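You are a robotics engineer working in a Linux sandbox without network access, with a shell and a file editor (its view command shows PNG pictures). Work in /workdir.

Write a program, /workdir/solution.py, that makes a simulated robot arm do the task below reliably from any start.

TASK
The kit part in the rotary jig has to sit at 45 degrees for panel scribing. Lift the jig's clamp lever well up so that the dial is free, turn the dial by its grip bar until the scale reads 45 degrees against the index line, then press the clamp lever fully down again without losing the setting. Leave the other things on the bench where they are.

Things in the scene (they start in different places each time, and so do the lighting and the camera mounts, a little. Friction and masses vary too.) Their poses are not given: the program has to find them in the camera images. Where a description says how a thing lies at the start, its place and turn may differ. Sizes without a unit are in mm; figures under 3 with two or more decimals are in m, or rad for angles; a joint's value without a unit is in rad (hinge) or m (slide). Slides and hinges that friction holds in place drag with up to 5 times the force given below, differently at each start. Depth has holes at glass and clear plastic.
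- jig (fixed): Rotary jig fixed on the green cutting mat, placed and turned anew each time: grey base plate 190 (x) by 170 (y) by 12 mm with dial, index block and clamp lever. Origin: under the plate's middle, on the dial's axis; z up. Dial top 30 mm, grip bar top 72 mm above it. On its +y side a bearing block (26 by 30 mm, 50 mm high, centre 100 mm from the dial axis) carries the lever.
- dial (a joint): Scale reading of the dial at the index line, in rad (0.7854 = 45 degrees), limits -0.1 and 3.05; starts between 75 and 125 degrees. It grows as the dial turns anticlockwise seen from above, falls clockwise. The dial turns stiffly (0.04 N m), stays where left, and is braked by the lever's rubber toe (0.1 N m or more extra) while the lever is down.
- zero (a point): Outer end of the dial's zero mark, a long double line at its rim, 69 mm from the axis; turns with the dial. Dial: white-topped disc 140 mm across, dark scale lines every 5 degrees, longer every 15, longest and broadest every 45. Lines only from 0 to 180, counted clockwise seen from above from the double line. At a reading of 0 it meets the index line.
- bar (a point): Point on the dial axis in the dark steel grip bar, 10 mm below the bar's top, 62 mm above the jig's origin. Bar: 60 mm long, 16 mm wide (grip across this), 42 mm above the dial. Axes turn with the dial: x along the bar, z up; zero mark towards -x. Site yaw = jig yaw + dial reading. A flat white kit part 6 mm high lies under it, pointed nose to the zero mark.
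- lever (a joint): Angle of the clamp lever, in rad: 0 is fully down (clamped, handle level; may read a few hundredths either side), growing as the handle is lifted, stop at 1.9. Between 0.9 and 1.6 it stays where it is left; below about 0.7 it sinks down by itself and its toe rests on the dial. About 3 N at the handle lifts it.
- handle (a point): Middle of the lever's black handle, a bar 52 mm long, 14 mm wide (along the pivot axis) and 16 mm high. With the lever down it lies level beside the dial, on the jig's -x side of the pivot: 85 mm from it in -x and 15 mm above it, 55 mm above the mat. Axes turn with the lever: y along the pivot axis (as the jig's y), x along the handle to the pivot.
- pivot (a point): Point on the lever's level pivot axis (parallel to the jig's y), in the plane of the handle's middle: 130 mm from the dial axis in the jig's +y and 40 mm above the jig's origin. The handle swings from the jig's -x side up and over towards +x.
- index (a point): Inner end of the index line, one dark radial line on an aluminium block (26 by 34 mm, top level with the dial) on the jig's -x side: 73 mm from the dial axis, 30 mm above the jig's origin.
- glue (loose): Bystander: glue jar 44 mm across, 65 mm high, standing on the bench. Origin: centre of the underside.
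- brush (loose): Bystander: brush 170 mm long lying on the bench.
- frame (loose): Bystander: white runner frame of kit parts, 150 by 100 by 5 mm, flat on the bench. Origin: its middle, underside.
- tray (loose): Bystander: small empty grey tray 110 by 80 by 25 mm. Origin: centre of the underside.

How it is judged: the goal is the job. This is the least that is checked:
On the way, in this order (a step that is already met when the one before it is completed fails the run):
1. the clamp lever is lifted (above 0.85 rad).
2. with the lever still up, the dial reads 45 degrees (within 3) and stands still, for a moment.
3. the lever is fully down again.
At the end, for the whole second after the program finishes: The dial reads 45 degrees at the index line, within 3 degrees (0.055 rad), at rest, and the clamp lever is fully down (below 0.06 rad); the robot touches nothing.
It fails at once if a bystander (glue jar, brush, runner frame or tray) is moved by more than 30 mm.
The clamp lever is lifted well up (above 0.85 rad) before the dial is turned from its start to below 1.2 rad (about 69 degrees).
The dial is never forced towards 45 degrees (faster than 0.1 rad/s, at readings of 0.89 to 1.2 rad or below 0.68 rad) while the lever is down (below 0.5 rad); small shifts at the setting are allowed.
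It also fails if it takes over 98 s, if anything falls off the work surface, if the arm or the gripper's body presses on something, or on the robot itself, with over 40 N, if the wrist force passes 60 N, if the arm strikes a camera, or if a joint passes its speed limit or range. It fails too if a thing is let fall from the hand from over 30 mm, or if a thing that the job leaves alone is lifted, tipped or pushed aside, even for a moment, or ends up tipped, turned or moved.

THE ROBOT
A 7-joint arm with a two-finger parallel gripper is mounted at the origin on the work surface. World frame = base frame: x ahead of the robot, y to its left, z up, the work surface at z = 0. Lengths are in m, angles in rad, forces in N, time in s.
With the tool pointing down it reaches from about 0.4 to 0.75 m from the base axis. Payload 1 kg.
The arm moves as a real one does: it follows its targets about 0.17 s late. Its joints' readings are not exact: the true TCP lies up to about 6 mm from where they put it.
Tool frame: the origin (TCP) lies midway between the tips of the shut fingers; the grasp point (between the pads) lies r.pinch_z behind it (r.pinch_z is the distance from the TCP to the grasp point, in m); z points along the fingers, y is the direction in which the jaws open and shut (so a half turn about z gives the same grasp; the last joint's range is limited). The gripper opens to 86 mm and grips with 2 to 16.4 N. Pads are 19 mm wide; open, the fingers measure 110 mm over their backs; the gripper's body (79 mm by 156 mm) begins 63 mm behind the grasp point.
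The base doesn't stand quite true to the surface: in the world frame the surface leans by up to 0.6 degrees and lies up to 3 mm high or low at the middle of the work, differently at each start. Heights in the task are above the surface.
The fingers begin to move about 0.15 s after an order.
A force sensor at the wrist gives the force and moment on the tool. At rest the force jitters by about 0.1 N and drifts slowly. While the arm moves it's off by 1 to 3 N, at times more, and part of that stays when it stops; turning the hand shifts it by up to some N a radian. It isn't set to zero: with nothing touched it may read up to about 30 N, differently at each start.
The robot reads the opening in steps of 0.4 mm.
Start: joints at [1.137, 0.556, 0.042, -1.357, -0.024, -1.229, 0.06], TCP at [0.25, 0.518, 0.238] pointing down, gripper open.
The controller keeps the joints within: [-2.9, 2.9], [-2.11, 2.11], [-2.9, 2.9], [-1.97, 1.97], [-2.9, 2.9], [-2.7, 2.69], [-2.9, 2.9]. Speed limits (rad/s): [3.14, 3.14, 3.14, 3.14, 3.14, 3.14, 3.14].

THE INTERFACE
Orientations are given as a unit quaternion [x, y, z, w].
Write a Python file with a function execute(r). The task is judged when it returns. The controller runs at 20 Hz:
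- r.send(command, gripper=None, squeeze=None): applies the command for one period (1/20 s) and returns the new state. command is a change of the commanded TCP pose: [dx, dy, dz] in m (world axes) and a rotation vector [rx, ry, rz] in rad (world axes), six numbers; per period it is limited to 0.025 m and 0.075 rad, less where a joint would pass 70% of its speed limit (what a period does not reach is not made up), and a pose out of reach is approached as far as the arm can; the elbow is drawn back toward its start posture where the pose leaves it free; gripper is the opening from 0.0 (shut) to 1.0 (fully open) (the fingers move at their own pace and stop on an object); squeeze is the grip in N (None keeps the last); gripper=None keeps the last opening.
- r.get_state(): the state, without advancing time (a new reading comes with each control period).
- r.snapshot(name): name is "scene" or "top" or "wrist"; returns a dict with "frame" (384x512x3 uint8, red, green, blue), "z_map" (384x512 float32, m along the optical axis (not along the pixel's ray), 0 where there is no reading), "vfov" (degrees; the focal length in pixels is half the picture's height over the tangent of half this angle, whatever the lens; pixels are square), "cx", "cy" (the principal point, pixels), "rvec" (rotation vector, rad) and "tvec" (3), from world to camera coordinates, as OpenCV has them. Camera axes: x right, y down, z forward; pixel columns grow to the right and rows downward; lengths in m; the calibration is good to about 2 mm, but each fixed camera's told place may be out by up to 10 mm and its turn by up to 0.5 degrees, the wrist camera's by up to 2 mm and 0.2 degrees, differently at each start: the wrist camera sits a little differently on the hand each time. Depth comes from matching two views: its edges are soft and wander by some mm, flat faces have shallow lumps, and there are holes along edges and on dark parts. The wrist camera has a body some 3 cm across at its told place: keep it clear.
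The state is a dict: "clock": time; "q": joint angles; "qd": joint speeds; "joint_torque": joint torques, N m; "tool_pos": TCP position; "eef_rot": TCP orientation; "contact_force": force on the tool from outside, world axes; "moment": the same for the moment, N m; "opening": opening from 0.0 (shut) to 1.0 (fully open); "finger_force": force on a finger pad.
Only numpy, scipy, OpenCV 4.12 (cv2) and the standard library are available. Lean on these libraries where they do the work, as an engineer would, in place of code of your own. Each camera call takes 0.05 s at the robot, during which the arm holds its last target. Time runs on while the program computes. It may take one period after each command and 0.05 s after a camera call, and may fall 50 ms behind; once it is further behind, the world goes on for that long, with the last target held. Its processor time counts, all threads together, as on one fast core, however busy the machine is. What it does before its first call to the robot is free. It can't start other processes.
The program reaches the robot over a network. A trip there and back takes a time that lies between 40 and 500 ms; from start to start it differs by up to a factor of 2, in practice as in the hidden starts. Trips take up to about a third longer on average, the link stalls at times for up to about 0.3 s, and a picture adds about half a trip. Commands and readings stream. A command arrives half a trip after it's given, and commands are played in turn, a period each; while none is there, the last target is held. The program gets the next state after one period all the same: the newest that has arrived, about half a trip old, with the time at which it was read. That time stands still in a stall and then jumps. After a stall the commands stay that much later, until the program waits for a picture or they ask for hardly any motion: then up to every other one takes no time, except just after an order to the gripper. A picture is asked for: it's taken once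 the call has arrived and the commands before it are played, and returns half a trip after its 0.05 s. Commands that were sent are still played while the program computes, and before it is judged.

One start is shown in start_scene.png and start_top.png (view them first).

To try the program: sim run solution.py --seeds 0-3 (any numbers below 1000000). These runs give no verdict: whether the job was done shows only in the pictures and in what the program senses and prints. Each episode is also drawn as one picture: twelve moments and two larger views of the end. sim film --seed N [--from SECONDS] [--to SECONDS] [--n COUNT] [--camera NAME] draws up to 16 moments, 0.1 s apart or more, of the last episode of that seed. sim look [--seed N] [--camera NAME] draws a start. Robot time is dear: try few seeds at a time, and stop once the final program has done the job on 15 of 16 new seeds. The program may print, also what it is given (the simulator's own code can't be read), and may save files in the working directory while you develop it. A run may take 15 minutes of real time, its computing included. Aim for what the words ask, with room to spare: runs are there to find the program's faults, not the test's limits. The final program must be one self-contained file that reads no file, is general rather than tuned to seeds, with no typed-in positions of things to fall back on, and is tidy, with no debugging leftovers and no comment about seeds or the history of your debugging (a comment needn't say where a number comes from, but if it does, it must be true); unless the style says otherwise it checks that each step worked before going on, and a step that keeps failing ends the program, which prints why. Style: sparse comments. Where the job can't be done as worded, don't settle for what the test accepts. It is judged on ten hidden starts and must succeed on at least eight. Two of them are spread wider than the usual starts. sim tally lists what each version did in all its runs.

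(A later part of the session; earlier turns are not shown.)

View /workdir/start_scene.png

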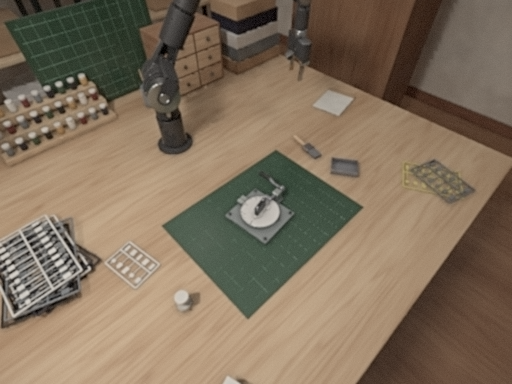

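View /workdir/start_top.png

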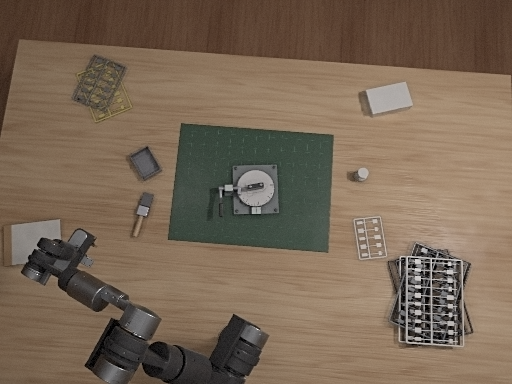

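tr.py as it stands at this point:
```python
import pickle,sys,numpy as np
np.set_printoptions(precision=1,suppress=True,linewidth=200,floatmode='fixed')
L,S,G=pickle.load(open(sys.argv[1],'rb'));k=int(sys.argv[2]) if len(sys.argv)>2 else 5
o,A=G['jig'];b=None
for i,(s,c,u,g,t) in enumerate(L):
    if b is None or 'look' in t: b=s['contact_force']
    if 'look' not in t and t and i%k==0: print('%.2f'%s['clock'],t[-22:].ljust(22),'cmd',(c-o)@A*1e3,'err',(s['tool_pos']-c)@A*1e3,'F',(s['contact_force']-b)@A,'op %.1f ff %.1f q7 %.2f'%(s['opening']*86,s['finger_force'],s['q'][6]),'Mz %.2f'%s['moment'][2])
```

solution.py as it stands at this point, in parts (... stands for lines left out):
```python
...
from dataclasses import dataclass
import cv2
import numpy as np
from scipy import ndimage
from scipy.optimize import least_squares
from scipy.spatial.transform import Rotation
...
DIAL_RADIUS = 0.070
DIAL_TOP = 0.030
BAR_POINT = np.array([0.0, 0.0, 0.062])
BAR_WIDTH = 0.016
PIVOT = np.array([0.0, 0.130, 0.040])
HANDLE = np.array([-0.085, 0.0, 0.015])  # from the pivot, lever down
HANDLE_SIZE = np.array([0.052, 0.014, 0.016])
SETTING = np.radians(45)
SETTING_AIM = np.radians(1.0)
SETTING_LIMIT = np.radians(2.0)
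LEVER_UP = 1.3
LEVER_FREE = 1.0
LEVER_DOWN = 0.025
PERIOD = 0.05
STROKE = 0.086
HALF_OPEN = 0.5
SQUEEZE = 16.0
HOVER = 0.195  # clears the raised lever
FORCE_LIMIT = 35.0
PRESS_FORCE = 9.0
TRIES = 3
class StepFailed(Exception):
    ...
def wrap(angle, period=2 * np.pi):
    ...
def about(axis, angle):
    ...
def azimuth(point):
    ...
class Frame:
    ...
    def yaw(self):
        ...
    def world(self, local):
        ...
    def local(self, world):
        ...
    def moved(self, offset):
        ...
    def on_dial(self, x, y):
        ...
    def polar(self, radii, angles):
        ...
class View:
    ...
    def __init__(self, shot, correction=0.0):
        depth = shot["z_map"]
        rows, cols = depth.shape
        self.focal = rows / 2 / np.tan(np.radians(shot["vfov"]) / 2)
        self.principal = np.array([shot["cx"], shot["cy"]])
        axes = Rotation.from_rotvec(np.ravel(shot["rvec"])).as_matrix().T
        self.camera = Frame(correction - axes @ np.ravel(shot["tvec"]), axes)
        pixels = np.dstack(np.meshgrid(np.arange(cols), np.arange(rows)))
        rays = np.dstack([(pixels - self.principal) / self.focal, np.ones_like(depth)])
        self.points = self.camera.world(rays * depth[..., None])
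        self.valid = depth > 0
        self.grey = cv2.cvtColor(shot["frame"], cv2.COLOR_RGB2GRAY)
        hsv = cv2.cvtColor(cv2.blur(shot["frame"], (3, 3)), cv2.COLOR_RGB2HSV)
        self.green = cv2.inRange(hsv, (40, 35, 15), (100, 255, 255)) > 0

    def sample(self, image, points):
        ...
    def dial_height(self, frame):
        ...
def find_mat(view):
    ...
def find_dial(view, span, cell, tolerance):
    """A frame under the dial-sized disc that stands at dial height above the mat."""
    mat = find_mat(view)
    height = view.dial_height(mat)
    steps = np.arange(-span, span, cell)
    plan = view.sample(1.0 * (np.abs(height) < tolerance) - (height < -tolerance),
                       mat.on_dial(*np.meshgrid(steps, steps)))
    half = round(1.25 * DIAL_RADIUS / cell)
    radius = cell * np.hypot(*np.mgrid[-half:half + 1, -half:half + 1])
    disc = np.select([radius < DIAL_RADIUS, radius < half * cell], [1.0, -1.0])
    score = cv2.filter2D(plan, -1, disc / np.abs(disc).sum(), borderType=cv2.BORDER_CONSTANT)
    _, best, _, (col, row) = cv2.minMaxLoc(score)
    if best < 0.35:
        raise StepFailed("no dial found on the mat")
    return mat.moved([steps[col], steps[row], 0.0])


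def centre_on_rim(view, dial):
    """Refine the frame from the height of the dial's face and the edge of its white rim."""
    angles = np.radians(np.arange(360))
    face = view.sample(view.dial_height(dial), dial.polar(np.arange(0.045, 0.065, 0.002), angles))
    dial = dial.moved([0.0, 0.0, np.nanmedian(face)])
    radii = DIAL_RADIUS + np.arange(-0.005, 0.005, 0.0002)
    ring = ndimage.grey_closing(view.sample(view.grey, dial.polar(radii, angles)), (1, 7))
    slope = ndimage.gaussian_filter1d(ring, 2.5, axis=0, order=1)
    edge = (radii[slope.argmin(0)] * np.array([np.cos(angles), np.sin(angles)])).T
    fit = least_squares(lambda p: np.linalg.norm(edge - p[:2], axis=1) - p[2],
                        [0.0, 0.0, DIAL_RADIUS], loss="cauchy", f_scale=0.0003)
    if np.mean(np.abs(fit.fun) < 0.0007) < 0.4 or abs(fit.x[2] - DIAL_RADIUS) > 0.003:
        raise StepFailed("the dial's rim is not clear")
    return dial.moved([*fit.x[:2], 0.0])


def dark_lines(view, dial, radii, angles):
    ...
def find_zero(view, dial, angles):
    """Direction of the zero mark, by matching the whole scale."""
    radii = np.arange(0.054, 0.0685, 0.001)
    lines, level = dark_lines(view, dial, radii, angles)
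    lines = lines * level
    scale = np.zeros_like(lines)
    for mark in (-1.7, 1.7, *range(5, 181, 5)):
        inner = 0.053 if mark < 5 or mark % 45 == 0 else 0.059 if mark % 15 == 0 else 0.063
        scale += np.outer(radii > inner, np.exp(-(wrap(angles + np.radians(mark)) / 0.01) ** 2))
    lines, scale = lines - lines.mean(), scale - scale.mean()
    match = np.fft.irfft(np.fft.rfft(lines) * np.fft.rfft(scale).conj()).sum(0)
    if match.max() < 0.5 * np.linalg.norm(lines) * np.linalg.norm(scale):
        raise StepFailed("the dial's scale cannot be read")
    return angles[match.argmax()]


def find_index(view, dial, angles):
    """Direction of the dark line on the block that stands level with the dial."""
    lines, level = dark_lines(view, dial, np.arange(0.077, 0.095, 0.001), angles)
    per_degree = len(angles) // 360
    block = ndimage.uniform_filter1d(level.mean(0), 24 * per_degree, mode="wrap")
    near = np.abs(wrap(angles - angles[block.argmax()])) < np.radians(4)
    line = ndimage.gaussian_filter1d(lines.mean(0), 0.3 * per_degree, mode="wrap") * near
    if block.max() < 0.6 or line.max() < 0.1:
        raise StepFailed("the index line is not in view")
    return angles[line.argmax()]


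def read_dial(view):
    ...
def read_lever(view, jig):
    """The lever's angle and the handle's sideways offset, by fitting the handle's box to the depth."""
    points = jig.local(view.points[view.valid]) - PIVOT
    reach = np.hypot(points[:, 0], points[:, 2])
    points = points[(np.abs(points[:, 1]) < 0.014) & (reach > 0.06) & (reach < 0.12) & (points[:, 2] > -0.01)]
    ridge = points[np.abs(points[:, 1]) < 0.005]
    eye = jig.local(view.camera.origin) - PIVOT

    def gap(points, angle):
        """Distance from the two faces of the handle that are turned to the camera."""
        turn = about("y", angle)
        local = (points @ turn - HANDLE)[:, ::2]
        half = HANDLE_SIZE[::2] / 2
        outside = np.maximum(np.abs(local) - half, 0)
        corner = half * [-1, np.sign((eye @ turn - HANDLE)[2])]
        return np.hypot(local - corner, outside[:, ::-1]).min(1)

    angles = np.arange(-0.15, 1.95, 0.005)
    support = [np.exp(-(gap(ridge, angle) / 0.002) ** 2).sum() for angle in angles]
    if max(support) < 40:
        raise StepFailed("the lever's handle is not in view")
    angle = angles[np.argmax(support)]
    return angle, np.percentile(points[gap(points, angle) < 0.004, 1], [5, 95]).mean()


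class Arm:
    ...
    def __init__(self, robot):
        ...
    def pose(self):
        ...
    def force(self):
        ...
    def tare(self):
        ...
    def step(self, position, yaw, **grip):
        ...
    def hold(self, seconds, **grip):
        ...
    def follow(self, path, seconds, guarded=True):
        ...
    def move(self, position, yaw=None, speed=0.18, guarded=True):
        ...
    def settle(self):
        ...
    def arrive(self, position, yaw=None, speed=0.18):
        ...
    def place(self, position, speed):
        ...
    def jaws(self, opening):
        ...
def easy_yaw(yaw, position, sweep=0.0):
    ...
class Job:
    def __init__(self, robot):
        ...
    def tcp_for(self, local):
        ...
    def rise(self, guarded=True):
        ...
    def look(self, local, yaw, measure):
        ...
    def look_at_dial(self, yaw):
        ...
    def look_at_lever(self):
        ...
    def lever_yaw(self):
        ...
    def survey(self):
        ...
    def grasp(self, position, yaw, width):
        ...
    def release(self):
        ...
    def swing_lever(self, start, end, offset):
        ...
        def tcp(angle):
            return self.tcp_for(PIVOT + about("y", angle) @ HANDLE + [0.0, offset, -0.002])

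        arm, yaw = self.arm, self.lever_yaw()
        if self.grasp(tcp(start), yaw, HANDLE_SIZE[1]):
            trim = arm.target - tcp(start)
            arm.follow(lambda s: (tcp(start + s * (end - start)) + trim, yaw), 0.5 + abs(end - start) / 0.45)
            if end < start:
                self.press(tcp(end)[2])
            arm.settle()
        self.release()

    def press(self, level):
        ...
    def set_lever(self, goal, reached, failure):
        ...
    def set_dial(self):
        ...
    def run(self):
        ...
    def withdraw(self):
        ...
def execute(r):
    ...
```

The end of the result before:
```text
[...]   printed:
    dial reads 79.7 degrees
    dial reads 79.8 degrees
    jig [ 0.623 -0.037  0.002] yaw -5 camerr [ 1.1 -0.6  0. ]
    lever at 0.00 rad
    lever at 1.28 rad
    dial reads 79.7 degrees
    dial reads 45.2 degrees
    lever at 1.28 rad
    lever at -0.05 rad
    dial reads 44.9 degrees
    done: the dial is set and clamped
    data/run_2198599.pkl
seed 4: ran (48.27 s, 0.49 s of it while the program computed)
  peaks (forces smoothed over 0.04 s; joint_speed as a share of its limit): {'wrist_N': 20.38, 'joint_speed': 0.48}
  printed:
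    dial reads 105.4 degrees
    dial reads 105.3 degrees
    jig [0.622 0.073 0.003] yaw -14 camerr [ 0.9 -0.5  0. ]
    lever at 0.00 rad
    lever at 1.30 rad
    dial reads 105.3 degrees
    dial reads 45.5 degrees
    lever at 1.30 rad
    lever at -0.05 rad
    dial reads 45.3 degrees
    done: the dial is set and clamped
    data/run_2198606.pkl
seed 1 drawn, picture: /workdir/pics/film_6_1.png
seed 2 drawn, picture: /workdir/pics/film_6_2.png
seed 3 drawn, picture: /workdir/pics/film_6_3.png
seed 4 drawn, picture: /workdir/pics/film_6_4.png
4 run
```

```bash
cd /workdir; python3 tr.py data/run_2198619.pkl 6 | grep -v grasp | cut -c1-130
```

View /workdir/pics/film_6_2.png

```text
14.00 /swing_lever           cmd [-85.9 127.0  37.9] err [0.8 2.9 2.9] F [ 0.1 -1.0  0.3] op 14.1 ff 16.0 q7 0.79 Mz 0.05
14.29 /swing_lever           cmd [-85.3 127.0  41.1] err [ 0.2  2.9 -0.3] F [ 0.1 -1.6  0.8] op 14.1 ff 16.0 q7 0.80 Mz 0.02
14.59 /swing_lever           cmd [-83.4 127.0  48.3] err [-1.7  2.9 -7.5] F [ 0.9 -0.1 -0.1] op 14.1 ff 16.0 q7 0.80 Mz 0.02
14.89 /swing_lever           cmd [-79.7 127.0  58.3] err [ -4.1   2.8 -10.9] F [ 3.9  1.7 -8.2] op 14.1 ff 16.0 q7 0.79 Mz 0.11
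15.19 /swing_lever           cmd [-73.5 127.0  69.8] err [ -6.4   2.9 -10.2] F [ 3.1  1.2 -9.3] op 14.1 ff 16.0 q7 0.79 Mz 0.15
15.50 /swing_lever           cmd [-64.8 127.0  81.2] err [-9.3  2.9 -9.7] F [ 2.1  0.5 -9.5] op 14.1 ff 16.0 q7 0.79 Mz 0.17
15.78 /swing_lever           cmd [-53.9 127.0  91.3] err [-12.7   2.9  -9.1] F [ 0.7  0.0 -9.4] op 14.1 ff 16.0 q7 0.78 Mz 0.19
16.10 /swing_lever           cmd [-41.9 127.0  99.2] err [-14.0   2.9  -6.0] F [-2.4 -0.9 -8.5] op 14.1 ff 16.0 q7 0.77 Mz 0.19
16.39 /swing_lever           cmd [-30.0 127.0 104.5] err [-11.7   3.0  -1.5] F [  0.0  -1.9 -12.9] op 14.1 ff 16.0 q7 0.76 Mz 0.19
16.69 /swing_lever           cmd [-19.7 127.0 107.5] err [-11.6   2.9   0.6] F [ -2.8  -2.7 -11.2] op 14.1 ff 16.0 q7 0.75 Mz 0.18
16.99 /swing_lever           cmd [-12.4 127.0 108.8] err [-8.6  2.9  2.6] F [-4.2 -3.5 -7.0] op 14.1 ff 16.0 q7 0.75 Mz 0.18
17.30 /swing_lever           cmd [ -9.2 127.0 109.2] err [-6.5  2.9  3.4] F [-5.0 -3.5 -6.4] op 14.1 ff 16.0 q7 0.74 Mz 0.18
17.60 /swing_lever           cmd [ -9.1 127.0 109.2] err [-1.9  2.9  4.2] F [-4.9 -3.5 -5.8] op 14.1 ff 16.0 q7 0.74 Mz 0.17
17.90 /swing_lever/release   cmd [ -9.1 127.0 109.2] err [-1.0  3.0  4.2] F [-5.5 -3.6 -5.8] op 14.1 ff 16.0 q7 0.74 Mz 0.17
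18.20 /swing_lever/release   cmd [ -9.1 127.0 109.2] err [6.5 6.7 8.6] F [1.8 1.1 0.8] op 22.7 ff 0.0 q7 0.74 Mz 0.04
18.49 /swing_lever/release   cmd [ -9.0 127.1 127.5] err [  5.3   6.6 -11.2] F [ 0.1  0.8 -0.3] op 43.0 ff 0.0 q7 0.74 Mz 0.03
18.79 /swing_lever/release   cmd [ -8.8 127.6 191.7] err [ -4.2  -0.9 -71.8] F [-0.8  0.6 -1.6] op 43.0 ff 0.0 q7 0.74 Mz 0.04
27.88 /set_dial              cmd [ 0.5 -2.7 48.2] err [-1.4  3.0  2.8] F [-4.9 -1.0  4.7] op 16.2 ff 16.0 q7 -1.26 Mz -0.05
28.18 /set_dial              cmd [ 0.5 -2.7 48.2] err [-1.4  3.0  2.8] F [-5.0 -0.9  4.8] op 16.2 ff 16.0 q7 -1.26 Mz 0.05
28.48 /set_dial              cmd [ 0.5 -2.7 48.2] err [-1.4  3.0  2.9] F [-5.2 -0.7  5.4] op 16.2 ff 16.0 q7 -1.23 Mz 0.09
28.78 /set_dial              cmd [ 0.5 -2.7 48.2] err [-1.3  3.0  2.8] F [-5.3 -1.2  6.0] op 16.2 ff 16.0 q7 -1.16 Mz 0.09
29.07 /set_dial              cmd [ 0.5 -2.7 48.2] err [-1.1  3.0  2.9] F [-4.7 -1.9  5.7] op 15.9 ff 16.0 q7 -1.06 Mz 0.10
29.38 /set_dial              cmd [ 0.5 -2.7 48.2] err [-1.0  3.0  2.9] F [-4.8 -2.0  6.0] op 15.9 ff 16.0 q7 -0.93 Mz 0.10
29.69 /set_dial              cmd [ 0.5 -2.7 48.2] err [-0.9  2.9  2.9] F [-5.3 -1.8  5.6] op 15.9 ff 16.0 q7 -0.79 Mz 0.11
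29.99 /set_dial              cmd [ 0.5 -2.7 48.2] err [-0.8  2.8  2.9] F [-4.6 -3.1  5.5] op 15.9 ff 16.0 q7 -0.66 Mz 0.12
30.28 /set_dial              cmd [ 0.5 -2.7 48.2] err [-0.7  2.8  2.9] F [-4.7 -2.3  5.8] op 15.9 ff 16.0 q7 -0.55 Mz 0.13
30.59 /set_dial              cmd [ 0.5 -2.7 48.2] err [-0.6  2.7  2.9] F [-4.6 -2.5  5.6] op 15.9 ff 16.0 q7 -0.45 Mz 0.12
30.88 /set_dial              cmd [ 0.5 -2.7 48.2] err [-0.5  2.7  2.9] F [-4.5 -2.6  5.4] op 15.9 ff 16.0 q7 -0.40 Mz 0.13
31.18 /set_dial              cmd [ 0.5 -2.7 48.2] err [-0.5  2.7  2.9] F [-4.8 -2.7  5.5] op 15.9 ff 16.0 q7 -0.38 Mz 0.12
31.48 /set_dial/release      cmd [ 0.5 -2.7 48.2] err [-0.6  2.7  2.8] F [-7.1 -3.2 11.0] op 15.9 ff 16.0 q7 -0.37 Mz 0.07
31.77 /set_dial/release      cmd [ 0.5 -2.7 48.2] err [-0.6  2.7  2.8] F [-8.6 -3.4 15.1] op 15.9 ff 16.0 q7 -0.36 Mz 0.07
32.09 /set_dial/release      cmd [ 0.5 -2.7 49.7] err [ 2.4  4.5 -0.2] F [-0.0 -0.5 -0.5] op 42.6 ff 0.0 q7 -0.35 Mz -0.02
32.38 /set_dial/release      cmd [  0.7  -2.3 102.4] err [  1.3   3.3 -51.3] F [ 0.2  0.2 -0.2] op 43.0 ff 0.0 q7 -0.34 Mz -0.02
32.69 /set_dial/release      cmd [  1.0  -1.8 174.4] err [  -2.2    1.2 -113.7] F [ 0.4 -0.2 -1.0] op 43.0 ff 0.0 q7 -0.33 Mz -0.0
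40.52 /swing_lever           cmd [-13.1 126.6 109.3] err [1.4 3.3 3.0] F [-0.2 -0.9 -0.4] op 14.1 ff 16.0 q7 0.73 Mz 0.08
40.81 /swing_lever           cmd [-17.8 126.6 108.5] err [6.1 3.3 3.8] F [-0.3 -1.1 -0.4] op 14.1 ff 16.0 q7 0.73 Mz 0.08
41.12 /swing_lever           cmd [-26.1 126.6 106.4] err [14.2  3.3  5.9] F [ 2.6  0.0 -1.6] op 14.1 ff 16.0 q7 0.73 Mz 0.13
41.42 /swing_lever           cmd [-36.9 126.6 102.4] err [21.6  3.3  9.5] F [ 6.0  0.4 -2.7] op 14.1 ff 16.0 q7 0.74 Mz 0.05
41.72 /swing_lever           cmd [-48.6 126.6  95.9] err [23.7  3.3 13.9] F [ 5.4 -0.9  0.5] op 14.1 ff 16.0 q7 0.75 Mz 0.03
42.02 /swing_lever           cmd [-60.0 126.6  86.9] err [22.9  3.3 18.4] F [ 3.8 -1.6  4.2] op 14.1 ff 16.0 q7 0.76 Mz 0.01
42.33 /swing_lever           cmd [-69.7 126.6  76.1] err [16.5  3.3 19.7] F [ 2.6 -2.6  5.8] op 14.1 ff 16.0 q7 0.77 Mz -0.00
42.62 /swing_lever           cmd [-77.1 126.6  64.6] err [12.8  3.3 21.4] F [ 2.3 -3.1  3.9] op 14.1 ff 16.0 q7 0.78 Mz 0.01
42.92 /swing_lever           cmd [-82.0 126.6  53.8] err [10.0  3.3 23.1] F [ 2.3 -3.6  4.5] op 14.1 ff 16.0 q7 0.79 Mz 0.02
43.22 /swing_lever           cmd [-84.7 126.6  45.1] err [ 4.2  3.3 17.5] F [-0.4 -3.8  4.5] op 14.1 ff 16.0 q7 0.79 Mz -0.00
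43.52 /swing_lever           cmd [-85.9 126.6  39.8] err [ 1.3  3.2 12.3] F [-2.4 -4.1  5.4] op 14.1 ff 16.0 q7 0.80 Mz -0.03
43.80 /swing_lever/press     cmd [-86.1 126.6  37.7] err [-0.4  3.3  7.3] F [-2.2 -3.7  4.6] op 14.1 ff 16.0 q7 0.80 Mz -0.03
44.12 /swing_lever/press     cmd [-86.1 126.6  34.7] err [-1.2  3.3  6.3] F [-2.2 -4.4  4.1] op 14.1 ff 16.0 q7 0.80 Mz -0.04
44.41 /swing_lever/press     cmd [-86.1 126.6  31.7] err [-1.6  3.3  6.8] F [-3.3 -4.4  4.8] op 14.1 ff 16.0 q7 0.80 Mz -0.04
44.73 /swing_lever/press     cmd [-86.1 126.5  28.7] err [-1.9  3.4  7.1] F [-4.1 -4.3  7.1] op 14.1 ff 16.0 q7 0.80 Mz -0.06
45.02 /swing_lever           cmd [-86.1 126.5  28.2] err [-2.0  3.4  7.2] F [-6.9 -5.8 17.8] op 14.1 ff 15.9 q7 0.80 Mz -0.07
45.32 /swing_lever/release   cmd [-86.1 126.5  28.2] err [-2.0  3.4  7.1] F [-8.6 -6.4 23.7] op 14.1 ff 15.9 q7 0.80 Mz -0.06
45.62 /swing_lever/release   cmd [-86.1 126.5  28.2] err [0.7 6.9 1.5] F [ 1.1  0.3 -1.1] op 25.3 ff 0.0 q7 0.80 Mz 0.04
45.92 /swing_lever/release   cmd [-86.1 126.6  39.3] err [-0.9  6.3 -9.1] F [-0.6  0.0 -0.2] op 43.0 ff 0.0 q7 0.80 Mz 0.03
46.22 /swing_lever/release   cmd [-85.8 127.1 104.7] err [ -4.2   1.7 -72.3] F [ 0.1 -0.0 -2.0] op 43.0 ff 0.0 q7 0.80 Mz 0.03
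46.52 /swing_lever/release   cmd [-85.6 127.6 175.3] err [ -2.3   1.5 -86.0] F [-0.5 -0.9 -0.8] op 43.0 ff 0.0 q7 0.80 Mz 0.03
```

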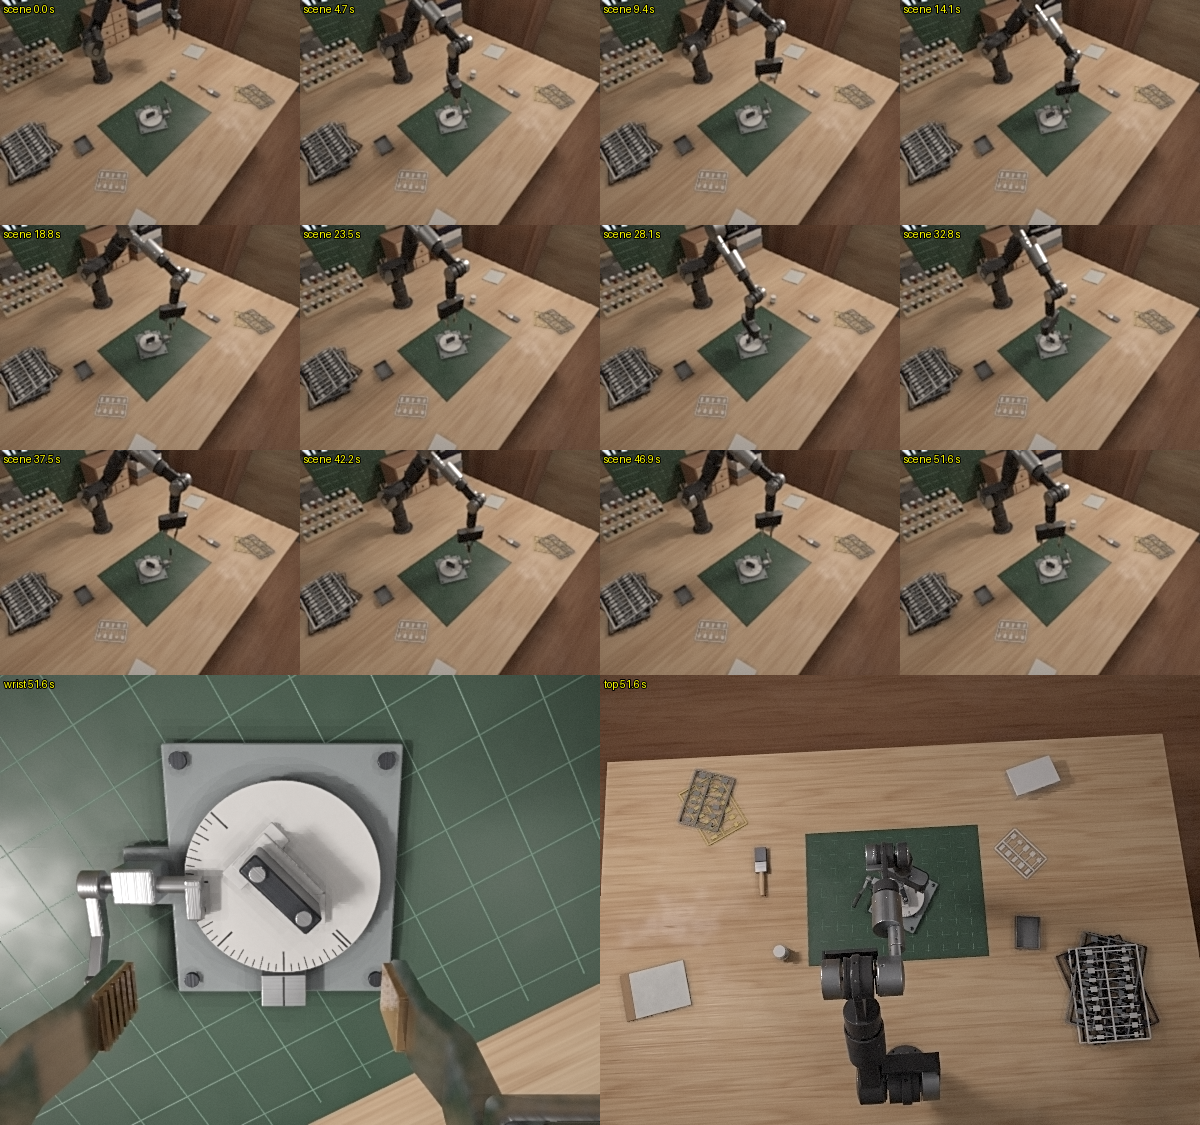

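```bash
cd /workdir; python3 - <<'E'
s=open('solution.py').read()
a='''                self.press(tcp(end)[2])
            arm.settle()
'''
assert a in s
s=s.replace(a,'''                self.press(tcp(end)[2])
            else:
                arm.settle()
''')
open('solution.py','w').write(s)
E
cat > stress.py <<'E'
import pickle,glob,sys,numpy as np,cv2,collections
src=open('solution.py').read()
src=src.replace('    if best < 0.35','    M["disc%g"%cell].append(best)\n    if best < 0.35')
src=src.replace('    if np.mean(np.abs(fit.fun)','    M["rim"].append(np.mean(np.abs(fit.fun) < 0.0007));M["rad"].append(fit.x[2])\n    if np.mean(np.abs(fit.fun)')
src=src.replace('    if match.max() <','    M["scale"].append(match.max()/np.linalg.norm(lines)/np.linalg.norm(scale));M["second"].append(match[np.abs(wrap(angles-angles[match.argmax()]))>.04].max()/match.max())\n    if match.max() <')
src=src.replace('    if block.max() <','    M["block"].append(block.max());M["line"].append(line.max())\n    if block.max() <')
src=src.replace('    if max(support) <','    M["support"].append(max(support))\n    if max(support) <')
M=collections.defaultdict(list);exec(src)
rng=np.random.default_rng(0)
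def dim(x,g,n,holes=0):
    y=dict(x);y['frame']=np.clip(x['frame']*np.array(g)+rng.normal(0,n,x['frame'].shape),0,255).astype('u1')
    if holes:y['z_map']=np.where((x['frame'].mean(2)<60)&(cv2.blur(rng.random(x['z_map'].shape),(3,3))<holes),0,x['z_map']).astype('f4')
    return y
runs=[pickle.load(open(f,'rb')) for f in sorted(glob.glob('data/run*'))]
ref={}
for name,a in dict(plain=(1,0),dark=(.45,3),bright=(1.5,2),warm=((1.15,1,.75),2),cold=((.8,1,1.2),2),holes=(1,0,.55)).items():
    M.clear();dev=[];fails=collections.Counter()
    for k,(L,S,G) in enumerate(runs):
        jig=Frame(*G['jig'])
        for i,(n,x,st) in enumerate(S):
            v=View(dim(x,*a))
            try:
                if n!='wrist': r=np.linalg.norm(find_dial(v,.36,.004,.011).origin[:2]-jig.origin[:2]);M['coarse'].append(r);continue
                if np.linalg.norm(st['tool_pos'][:2]-jig.origin[:2])<.06:r=read_dial(v)[1]
                else:r=read_lever(v,jig)[0]
                dev.append(abs(r-ref.setdefault((k,i),r)))
            except StepFailed as e: fails[str(e)]+=1
    print(name,'maxdev %.4f'%max(dev),dict(fails),{k:(round(float(min(v)),3),round(float(max(v)),3)) for k,v in M.items()})
E
python3 stress.py
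```

```text
plain maxdev 0.0000 {} {'disc0.004': (0.576, 0.658), 'coarse': (0.004, 0.024), 'disc0.002': (0.79, 0.819), 'rim': (0.928, 0.986), 'rad': (0.069, 0.07), 'block': (0.897, 0.956), 'line': (0.306, 0.454), 'scale': (0.804, 0.893), 'second': (0.616, 0.739), 'support': (597.248, 953.283)}
dark maxdev 0.0017 {} {'disc0.004': (0.566, 0.661), 'coarse': (0.005, 0.024), 'disc0.002': (0.789, 0.815), 'rim': (0.925, 0.975), 'rad': (0.069, 0.07), 'block': (0.897, 0.956), 'line': (0.301, 0.456), 'scale': (0.79, 0.882), 'second': (0.617, 0.742), 'support': (597.248, 953.283)}
bright maxdev 0.0035 {} {'disc0.004': (0.577, 0.663), 'coarse': (0.004, 0.022), 'disc0.002': (0.789, 0.82), 'rim': (0.928, 0.989), 'rad': (0.07, 0.07), 'block': (0.897, 0.957), 'line': (0.131, 0.447), 'scale': (0.675, 0.836), 'second': (0.519, 0.696), 'support': (597.248, 953.283)}
warm maxdev 0.0000 {'the cutting mat is not in view': 24} {'support': (597.248, 953.283), 'disc0.002': (0.613, 0.819), 'rim': (0.936, 0.981), 'rad': (0.07, 0.07), 'block': (0.9, 0.956), 'line': (0.404, 0.456), 'scale': (0.814, 0.837), 'second': (0.642, 0.727)}
cold maxdev 0.0017 {} {'disc0.004': (0.585, 0.651), 'coarse': (0.003, 0.023), 'disc0.002': (0.797, 0.815), 'rim': (0.925, 0.989), 'rad': (0.07, 0.07), 'block': (0.897, 0.957), 'line': (0.309, 0.458), 'scale': (0.802, 0.893), 'second': (0.615, 0.74), 'support': (597.248, 953.283)}
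holes maxdev 0.0050 {} {'disc0.004': (0.56, 0.624), 'coarse': (0.005, 0.026), 'disc0.002': (0.78, 0.812), 'rim': (0.931, 0.992), 'rad': (0.069, 0.07), 'block': (0.897, 0.952), 'line': (0.306, 0.454), 'scale': (0.802, 0.894), 'second': (0.609, 0.739), 'support': (464.178, 797.152)}
```

```bash
cd /workdir; sed -i 's/(40, 35, 15), (100, 255, 255)/(27, 30, 15), (105, 255, 255)/' solution.py; python3 stress.py | cut -c1-200; sim run solution.py --seeds 100-107
```

```text
plain maxdev 0.0000 {} {'disc0.004': (0.575, 0.653), 'coarse': (0.004, 0.022), 'disc0.002': (0.794, 0.82), 'rim': (0.931, 0.989), 'rad': (0.069, 0.07), 'block': (0.897, 0.957), 'line': (0.306, 0.454),
dark maxdev 0.0017 {} {'disc0.004': (0.577, 0.669), 'coarse': (0.002, 0.024), 'disc0.002': (0.79, 0.818), 'rim': (0.928, 0.978), 'rad': (0.069, 0.07), 'block': (0.897, 0.957), 'line': (0.3, 0.456), 's
bright maxdev 0.0017 {} {'disc0.004': (0.578, 0.655), 'coarse': (0.004, 0.023), 'disc0.002': (0.792, 0.819), 'rim': (0.925, 0.986), 'rad': (0.07, 0.07), 'block': (0.897, 0.956), 'line': (0.13, 0.447),
warm maxdev 0.0017 {} {'disc0.004': (0.573, 0.661), 'coarse': (0.004, 0.024), 'disc0.002': (0.791, 0.817), 'rim': (0.928, 0.989), 'rad': (0.069, 0.07), 'block': (0.897, 0.956), 'line': (0.306, 0.456),
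cold maxdev 0.0017 {} {'disc0.004': (0.6, 0.675), 'coarse': (0.004, 0.023), 'disc0.002': (0.793, 0.817), 'rim': (0.922, 0.989), 'rad': (0.069, 0.07), 'block': (0.897, 0.956), 'line': (0.309, 0.458), '
holes maxdev 0.0050 {} {'disc0.004': (0.561, 0.63), 'coarse': (0.004, 0.023), 'disc0.002': (0.783, 0.811), 'rim': (0.928, 0.989), 'rad': (0.069, 0.07), 'block': (0.897, 0.951), 'line': (0.306, 0.455),
seed 100: ran (48.88 s)
  peaks (forces smoothed over 0.04 s; joint_speed as a share of its limit): {'wrist_N': 21.2, 'joint_speed': 0.49}
  printed:
    dial reads 123.6 degrees
    dial reads 123.6 degrees
    lever at -0.00 rad
    lever at 1.30 rad
    dial reads 123.6 degrees
    dial reads 45.1 degrees
    lever at 1.30 rad
    lever at -0.05 rad
    dial reads 44.6 degrees
    done: the dial is set and clamped
seed 101: ran (53.98 s)
  peaks (forces smoothed over 0.04 s; joint_speed as a share of its limit): {'wrist_N': 23.83, 'joint_speed': 0.4}
  printed:
    dial reads 89.7 degrees
    dial reads 89.7 degrees
    lever at 0.00 rad
    lever at 1.28 rad
    dial reads 89.7 degrees
    dial reads 45.0 degrees
    lever at 1.28 rad
    lever at -0.05 rad
    dial reads 44.9 degrees
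    done: the dial is set and clamped
seed 102: ran (49.1 s)
  peaks (forces smoothed over 0.04 s; joint_speed as a share of its limit): {'wrist_N': 26.04, 'joint_speed': 0.39}
  printed:
    dial reads 109.2 degrees
    dial reads 109.3 degrees
    lever at -0.02 rad
    lever at 1.32 rad
    dial reads 109.2 degrees
    dial reads 45.2 degrees
    lever at 1.32 rad
    lever at -0.05 rad
    dial reads 45.0 degrees
    done: the dial is set and clamped
seed 103: ran (49.04 s)
  peaks (forces smoothed over 0.04 s; joint_speed as a share of its limit): {'wrist_N': 21.93, 'joint_speed': 0.46}
  printed:
    dial reads 117.8 degrees
    dial reads 117.8 degrees
    lever at 0.00 rad
    lever at 1.30 rad
    dial reads 117.7 degrees
    dial reads 45.3 degrees
    lever at 1.31 rad
    lever at -0.04 rad
    dial reads 45.0 degrees
    done: the dial is set and clamped
seed 104: ran (49.77 s)
  peaks (forces smoothed over 0.04 s; joint_speed as a share of its limit): {'wrist_N': 26.28, 'joint_speed': 0.47}
  printed:
    dial reads 93.8 degrees
    dial reads 93.7 degrees
    lever at 0.00 rad
    lever at 1.27 rad
    dial reads 93.7 degrees
    dial reads 45.0 degrees
    lever at 1.28 rad
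    lever at -0.05 rad
    dial reads 44.6 degrees
    done: the dial is set and clamped
seed 105: ran (49.32 s)
  peaks (forces smoothed over 0.04 s; joint_speed as a share of its limit): {'wrist_N': 20.88, 'joint_speed': 0.47}
  printed:
    dial reads 94.8 degrees
    dial reads 94.8 degrees
    lever at 0.00 rad
    lever at 1.26 rad
    dial reads 94.8 degrees
    dial reads 45.3 degrees
    lever at 1.26 rad
    lever at -0.05 rad
    dial reads 44.8 degrees
    done: the dial is set and clamped
seed 106: ran (50.69 s)
  peaks (forces smoothed over 0.04 s; joint_speed as a share of its limit): {'wrist_N': 26.34, 'joint_speed': 0.39}
  printed:
    dial reads 123.1 degrees
    dial reads 123.1 degrees
    lever at 0.01 rad
    lever at 1.30 rad
    dial reads 123.1 degrees
    dial reads 45.0 degrees
    lever at 1.30 rad
    lever at -0.04 rad
    dial reads 44.8 degrees
    done: the dial is set and clamped
seed 107: ran (51.51 s)
  peaks (forces smoothed over 0.04 s; joint_speed as a share of its limit): {'wrist_N': 20.62, 'joint_speed': 0.45}
  printed:
    dial reads 99.5 degrees
    dial reads 99.5 degrees
    lever at -0.00 rad
    lever at 1.30 rad
    dial reads 99.5 degrees
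    dial reads 45.3 degrees
    lever at 1.30 rad
    lever at -0.05 rad
    dial reads 44.9 degrees
    done: the dial is set and clamped
seed 100 drawn, picture: /workdir/pics/film_14_100.png
seed 101 drawn, picture: /workdir/pics/film_14_101.png
seed 102 drawn, picture: /workdir/pics/film_14_102.png
seed 103 drawn, picture: /workdir/pics/film_14_103.png
seed 104 drawn, picture: /workdir/pics/film_14_104.png
seed 105 drawn, picture: /workdir/pics/film_14_105.png
seed 106 drawn, picture: /workdir/pics/film_14_106.png
seed 107 drawn, picture: /workdir/pics/film_14_107.png
8 run
```

```bash
cd /workdir; sim run solution.py --seeds 108-115 | grep -v drawn | tr -d '\n' | sed 's/seed /\nseed /g; s/  */ /g; s/(forces smoothed[^)]*)//g; s/dial reads/D/g; s/lever at/L/g; s/ degrees//g; s/ rad//g'; echo; sim tally; python3 -c "
import cv2,glob,numpy as np
I=[cv2.imread(glob.glob(f'pics/film_*_{s}.png')[0]) for s in range(100,116)]
g=lambda L:np.vstack([np.hstack(L[i:i+4]) for i in range(0,16,4)])
cv2.imwrite('m.png',g([i[730:1040,40:460] for i in I]))
cv2.imwrite('m2.png',g([np.vstack([i[40:200,30:300],i[490:650,930:1200]]) for i in I]))"
```

View /workdir/m.png

View /workdir/m2.png

```text

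seed 108: ran (46.89 s) peaks : {'wrist_N': 21.06, 'joint_speed': 0.45} printed: D 87.0 D 87.0 L 0.00 L 1.28 D 86.9 D 45.0 L 1.28 L -0.05 D 44.5 done: the dial is set and clamped
seed 109: ran (50.03 s) peaks : {'wrist_N': 31.1, 'joint_speed': 0.48} printed: D 104.9 D 104.9 L 0.00 L 1.28 D 104.9 D 44.8 L 1.29 L -0.04 D 44.4 done: the dial is set and clamped
seed 110: ran (49.71 s) peaks : {'wrist_N': 21.66, 'joint_speed': 0.44} printed: D 87.1 D 87.1 L 0.01 L 1.27 D 87.0 D 45.3 L 1.27 L -0.05 D 44.9 done: the dial is set and clamped
seed 111: ran (49.09 s) peaks : {'wrist_N': 24.07, 'joint_speed': 0.49} printed: D 113.3 D 113.4 L 0.01 L 1.29 D 113.4 D 44.9 L 1.30 L -0.05 D 44.7 done: the dial is set and clamped
seed 112: ran (47.37 s) peaks : {'wrist_N': 30.33, 'joint_speed': 0.5} printed: D 78.9 D 78.9 L -0.00 L 1.28 D 78.7 D 45.8 L 1.29 L -0.05 D 45.5 done: the dial is set and clamped
seed 113: ran (50.68 s) peaks : {'wrist_N': 18.89, 'joint_speed': 0.45} printed: D 97.9 D 98.0 L 0.00 L 1.27 D 97.9 D 45.4 L 1.28 L -0.04 D 45.0 done: the dial is set and clamped
seed 114: ran (49.48 s) peaks : {'wrist_N': 19.47, 'joint_speed': 0.46} printed: D 105.4 D 105.3 L 0.01 L 1.31 D 105.3 D 45.3 L 1.30 L -0.05 D 44.8 done: the dial is set and clamped
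seed 115: ran (51.18 s) peaks : {'wrist_N': 24.79, 'joint_speed': 0.4} printed: D 75.0 D 75.1 L 0.01 L 1.27 D 75.0 D 45.0 L 1.27 L -0.04 D 44.6 done: the dial is set and clamped8 run
version 1, explore.py: 1 runs, on seeds 0; peak wrist force 1 N, highest fall 0 mm, largest shift of a thing to be left alone 0 mm
version 2, dev.py: 1 runs, on seeds 0; peak wrist force 20 N, highest fall 0 mm, largest shift of a thing to be left alone 0 mm
version 3, dev.py: 4 runs, on seeds 1-4; peak wrist force 26 N, highest fall 0 mm, largest shift of a thing to be left alone 0 mm
version 4, solution.py as it stands: 16 runs, on seeds 100-115; peak wrist force 31 N, highest fall 0 mm, largest shift of a thing to be left alone 0 mm
```

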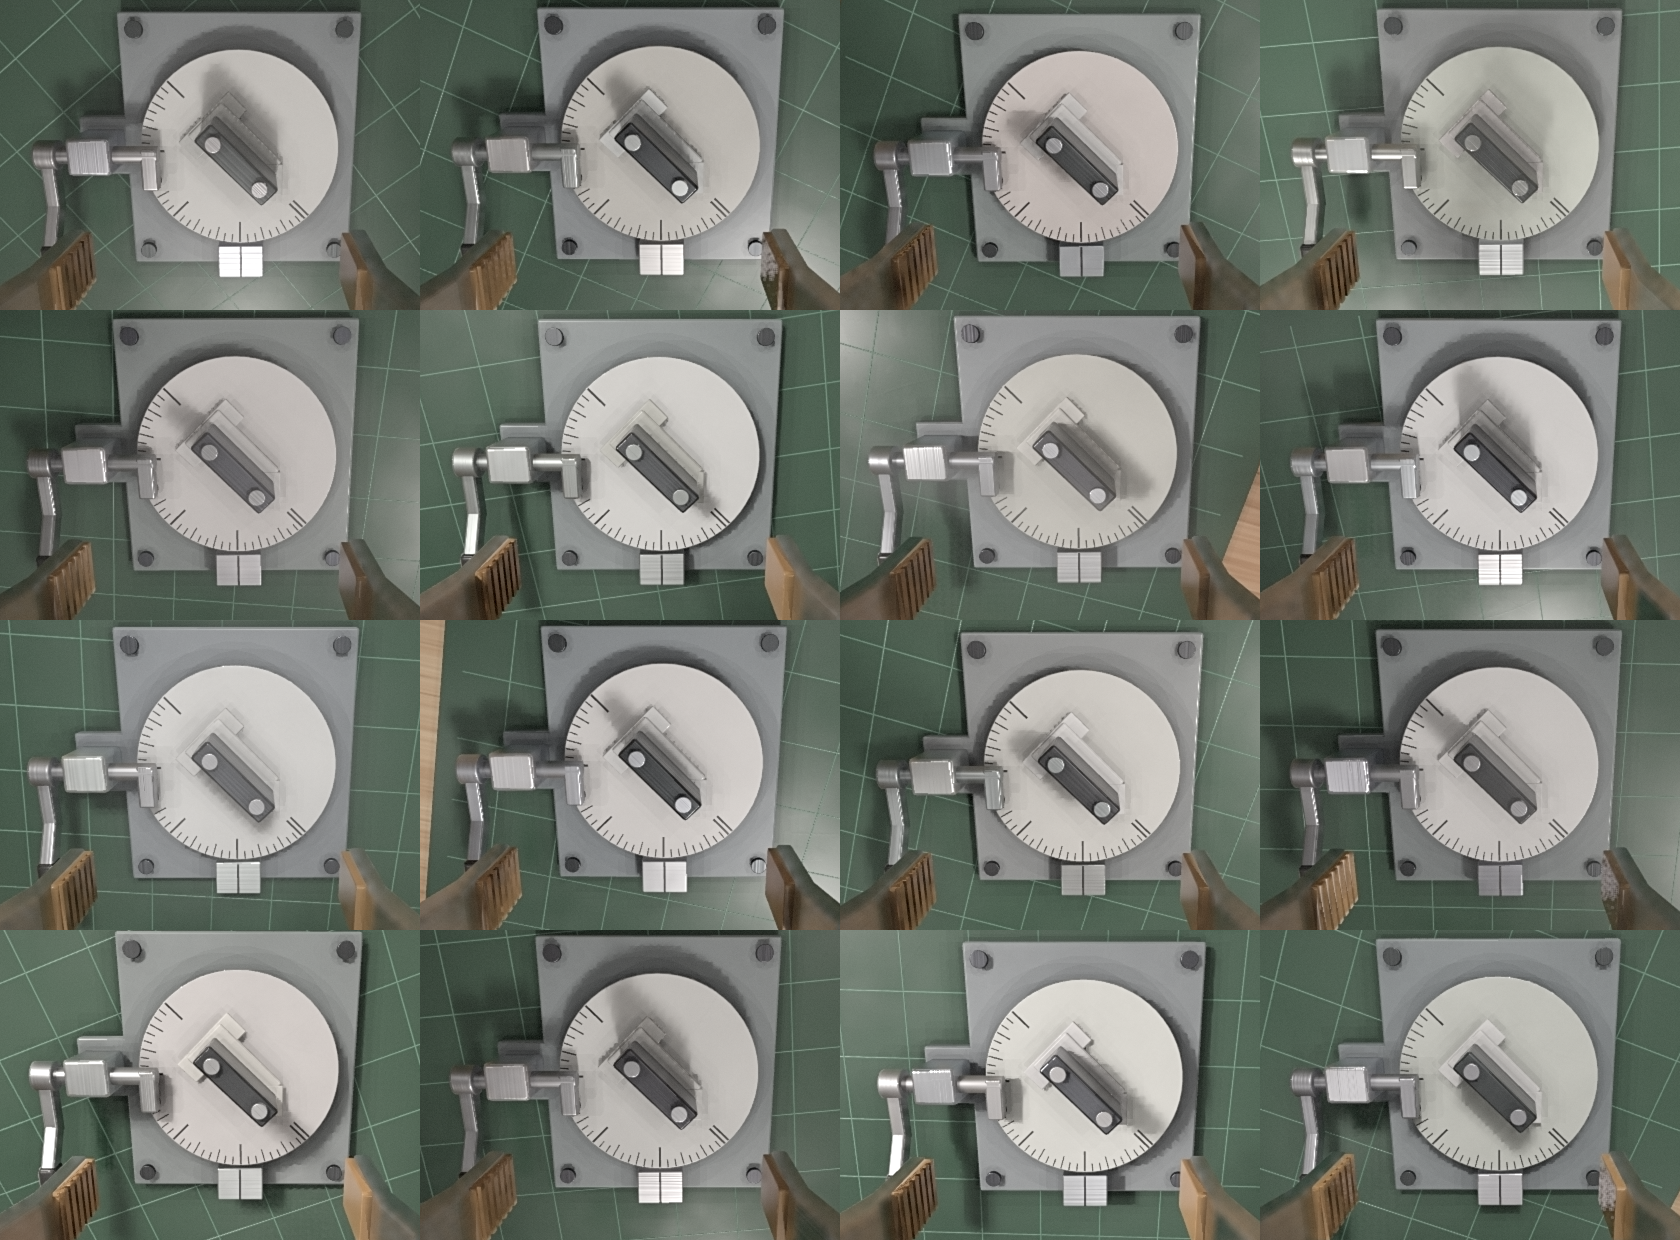

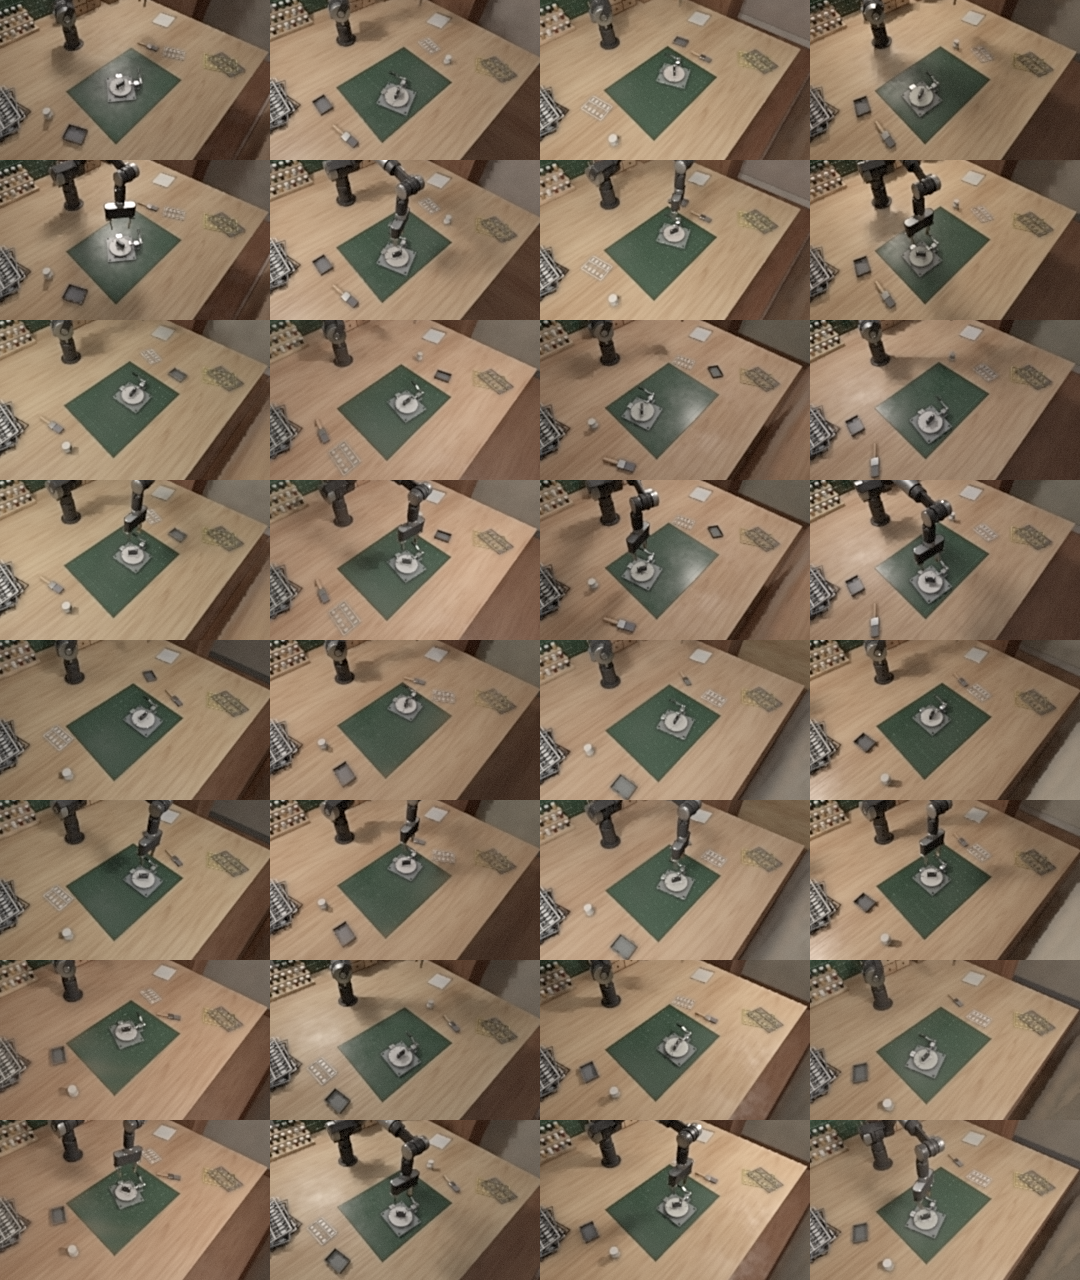

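```bash
cd /workdir; python3 - <<'E'
import pickle,glob,numpy as np
for f in sorted(glob.glob('data/run*')):
    L,S,G=pickle.load(open(f,'rb'));P={};b=L[0][0]['contact_force']
    for s,c,u,g,t in L:
        if 'grasp' in t and s['finger_force']==0:b=s['contact_force']
        if t and 'look' not in t and 'grasp' not in t:P[t]=max(P.get(t,0),round(float(np.linalg.norm(s['contact_force']-b))))
    print(P)
E
rm -rf a.py vis.py explore.py dev.py harness.txt tr.py tq.py stress.py m*.png data __pycache__; ls; sim tally | tail -1; grep -n '#' solution.py
```

```text
{'/swing_lever': 20, '/swing_lever/release': 11, '/set_dial': 18, '/set_dial/release': 17, '/swing_lever/press': 10}
{'/swing_lever': 20, '/swing_lever/release': 20, '/set_dial': 10, '/set_dial/release': 14, '/swing_lever/press': 11}
{'/swing_lever': 23, '/swing_lever/release': 23, '/set_dial': 9, '/set_dial/release': 10, '/swing_lever/press': 13}
{'/swing_lever': 20, '/swing_lever/release': 20, '/set_dial': 13, '/set_dial/release': 17, '/swing_lever/press': 10}
{'/swing_lever': 26, '/swing_lever/release': 27, '/set_dial': 9, '/set_dial/release': 19, '/swing_lever/press': 12}
pics
solution.py
start_scene.png
start_top.png
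version 4, solution.py as it stands: 16 runs, on seeds 100-115; peak wrist force 31 N, highest fall 0 mm, largest shift of a thing to be left alone 0 mm
10:# Jig geometry, in the jig's frame.
16:HANDLE = np.array([-0.085, 0.0, 0.015])  # from the pivot, lever down
30:HOVER = 0.195  # clears the raised lever
```

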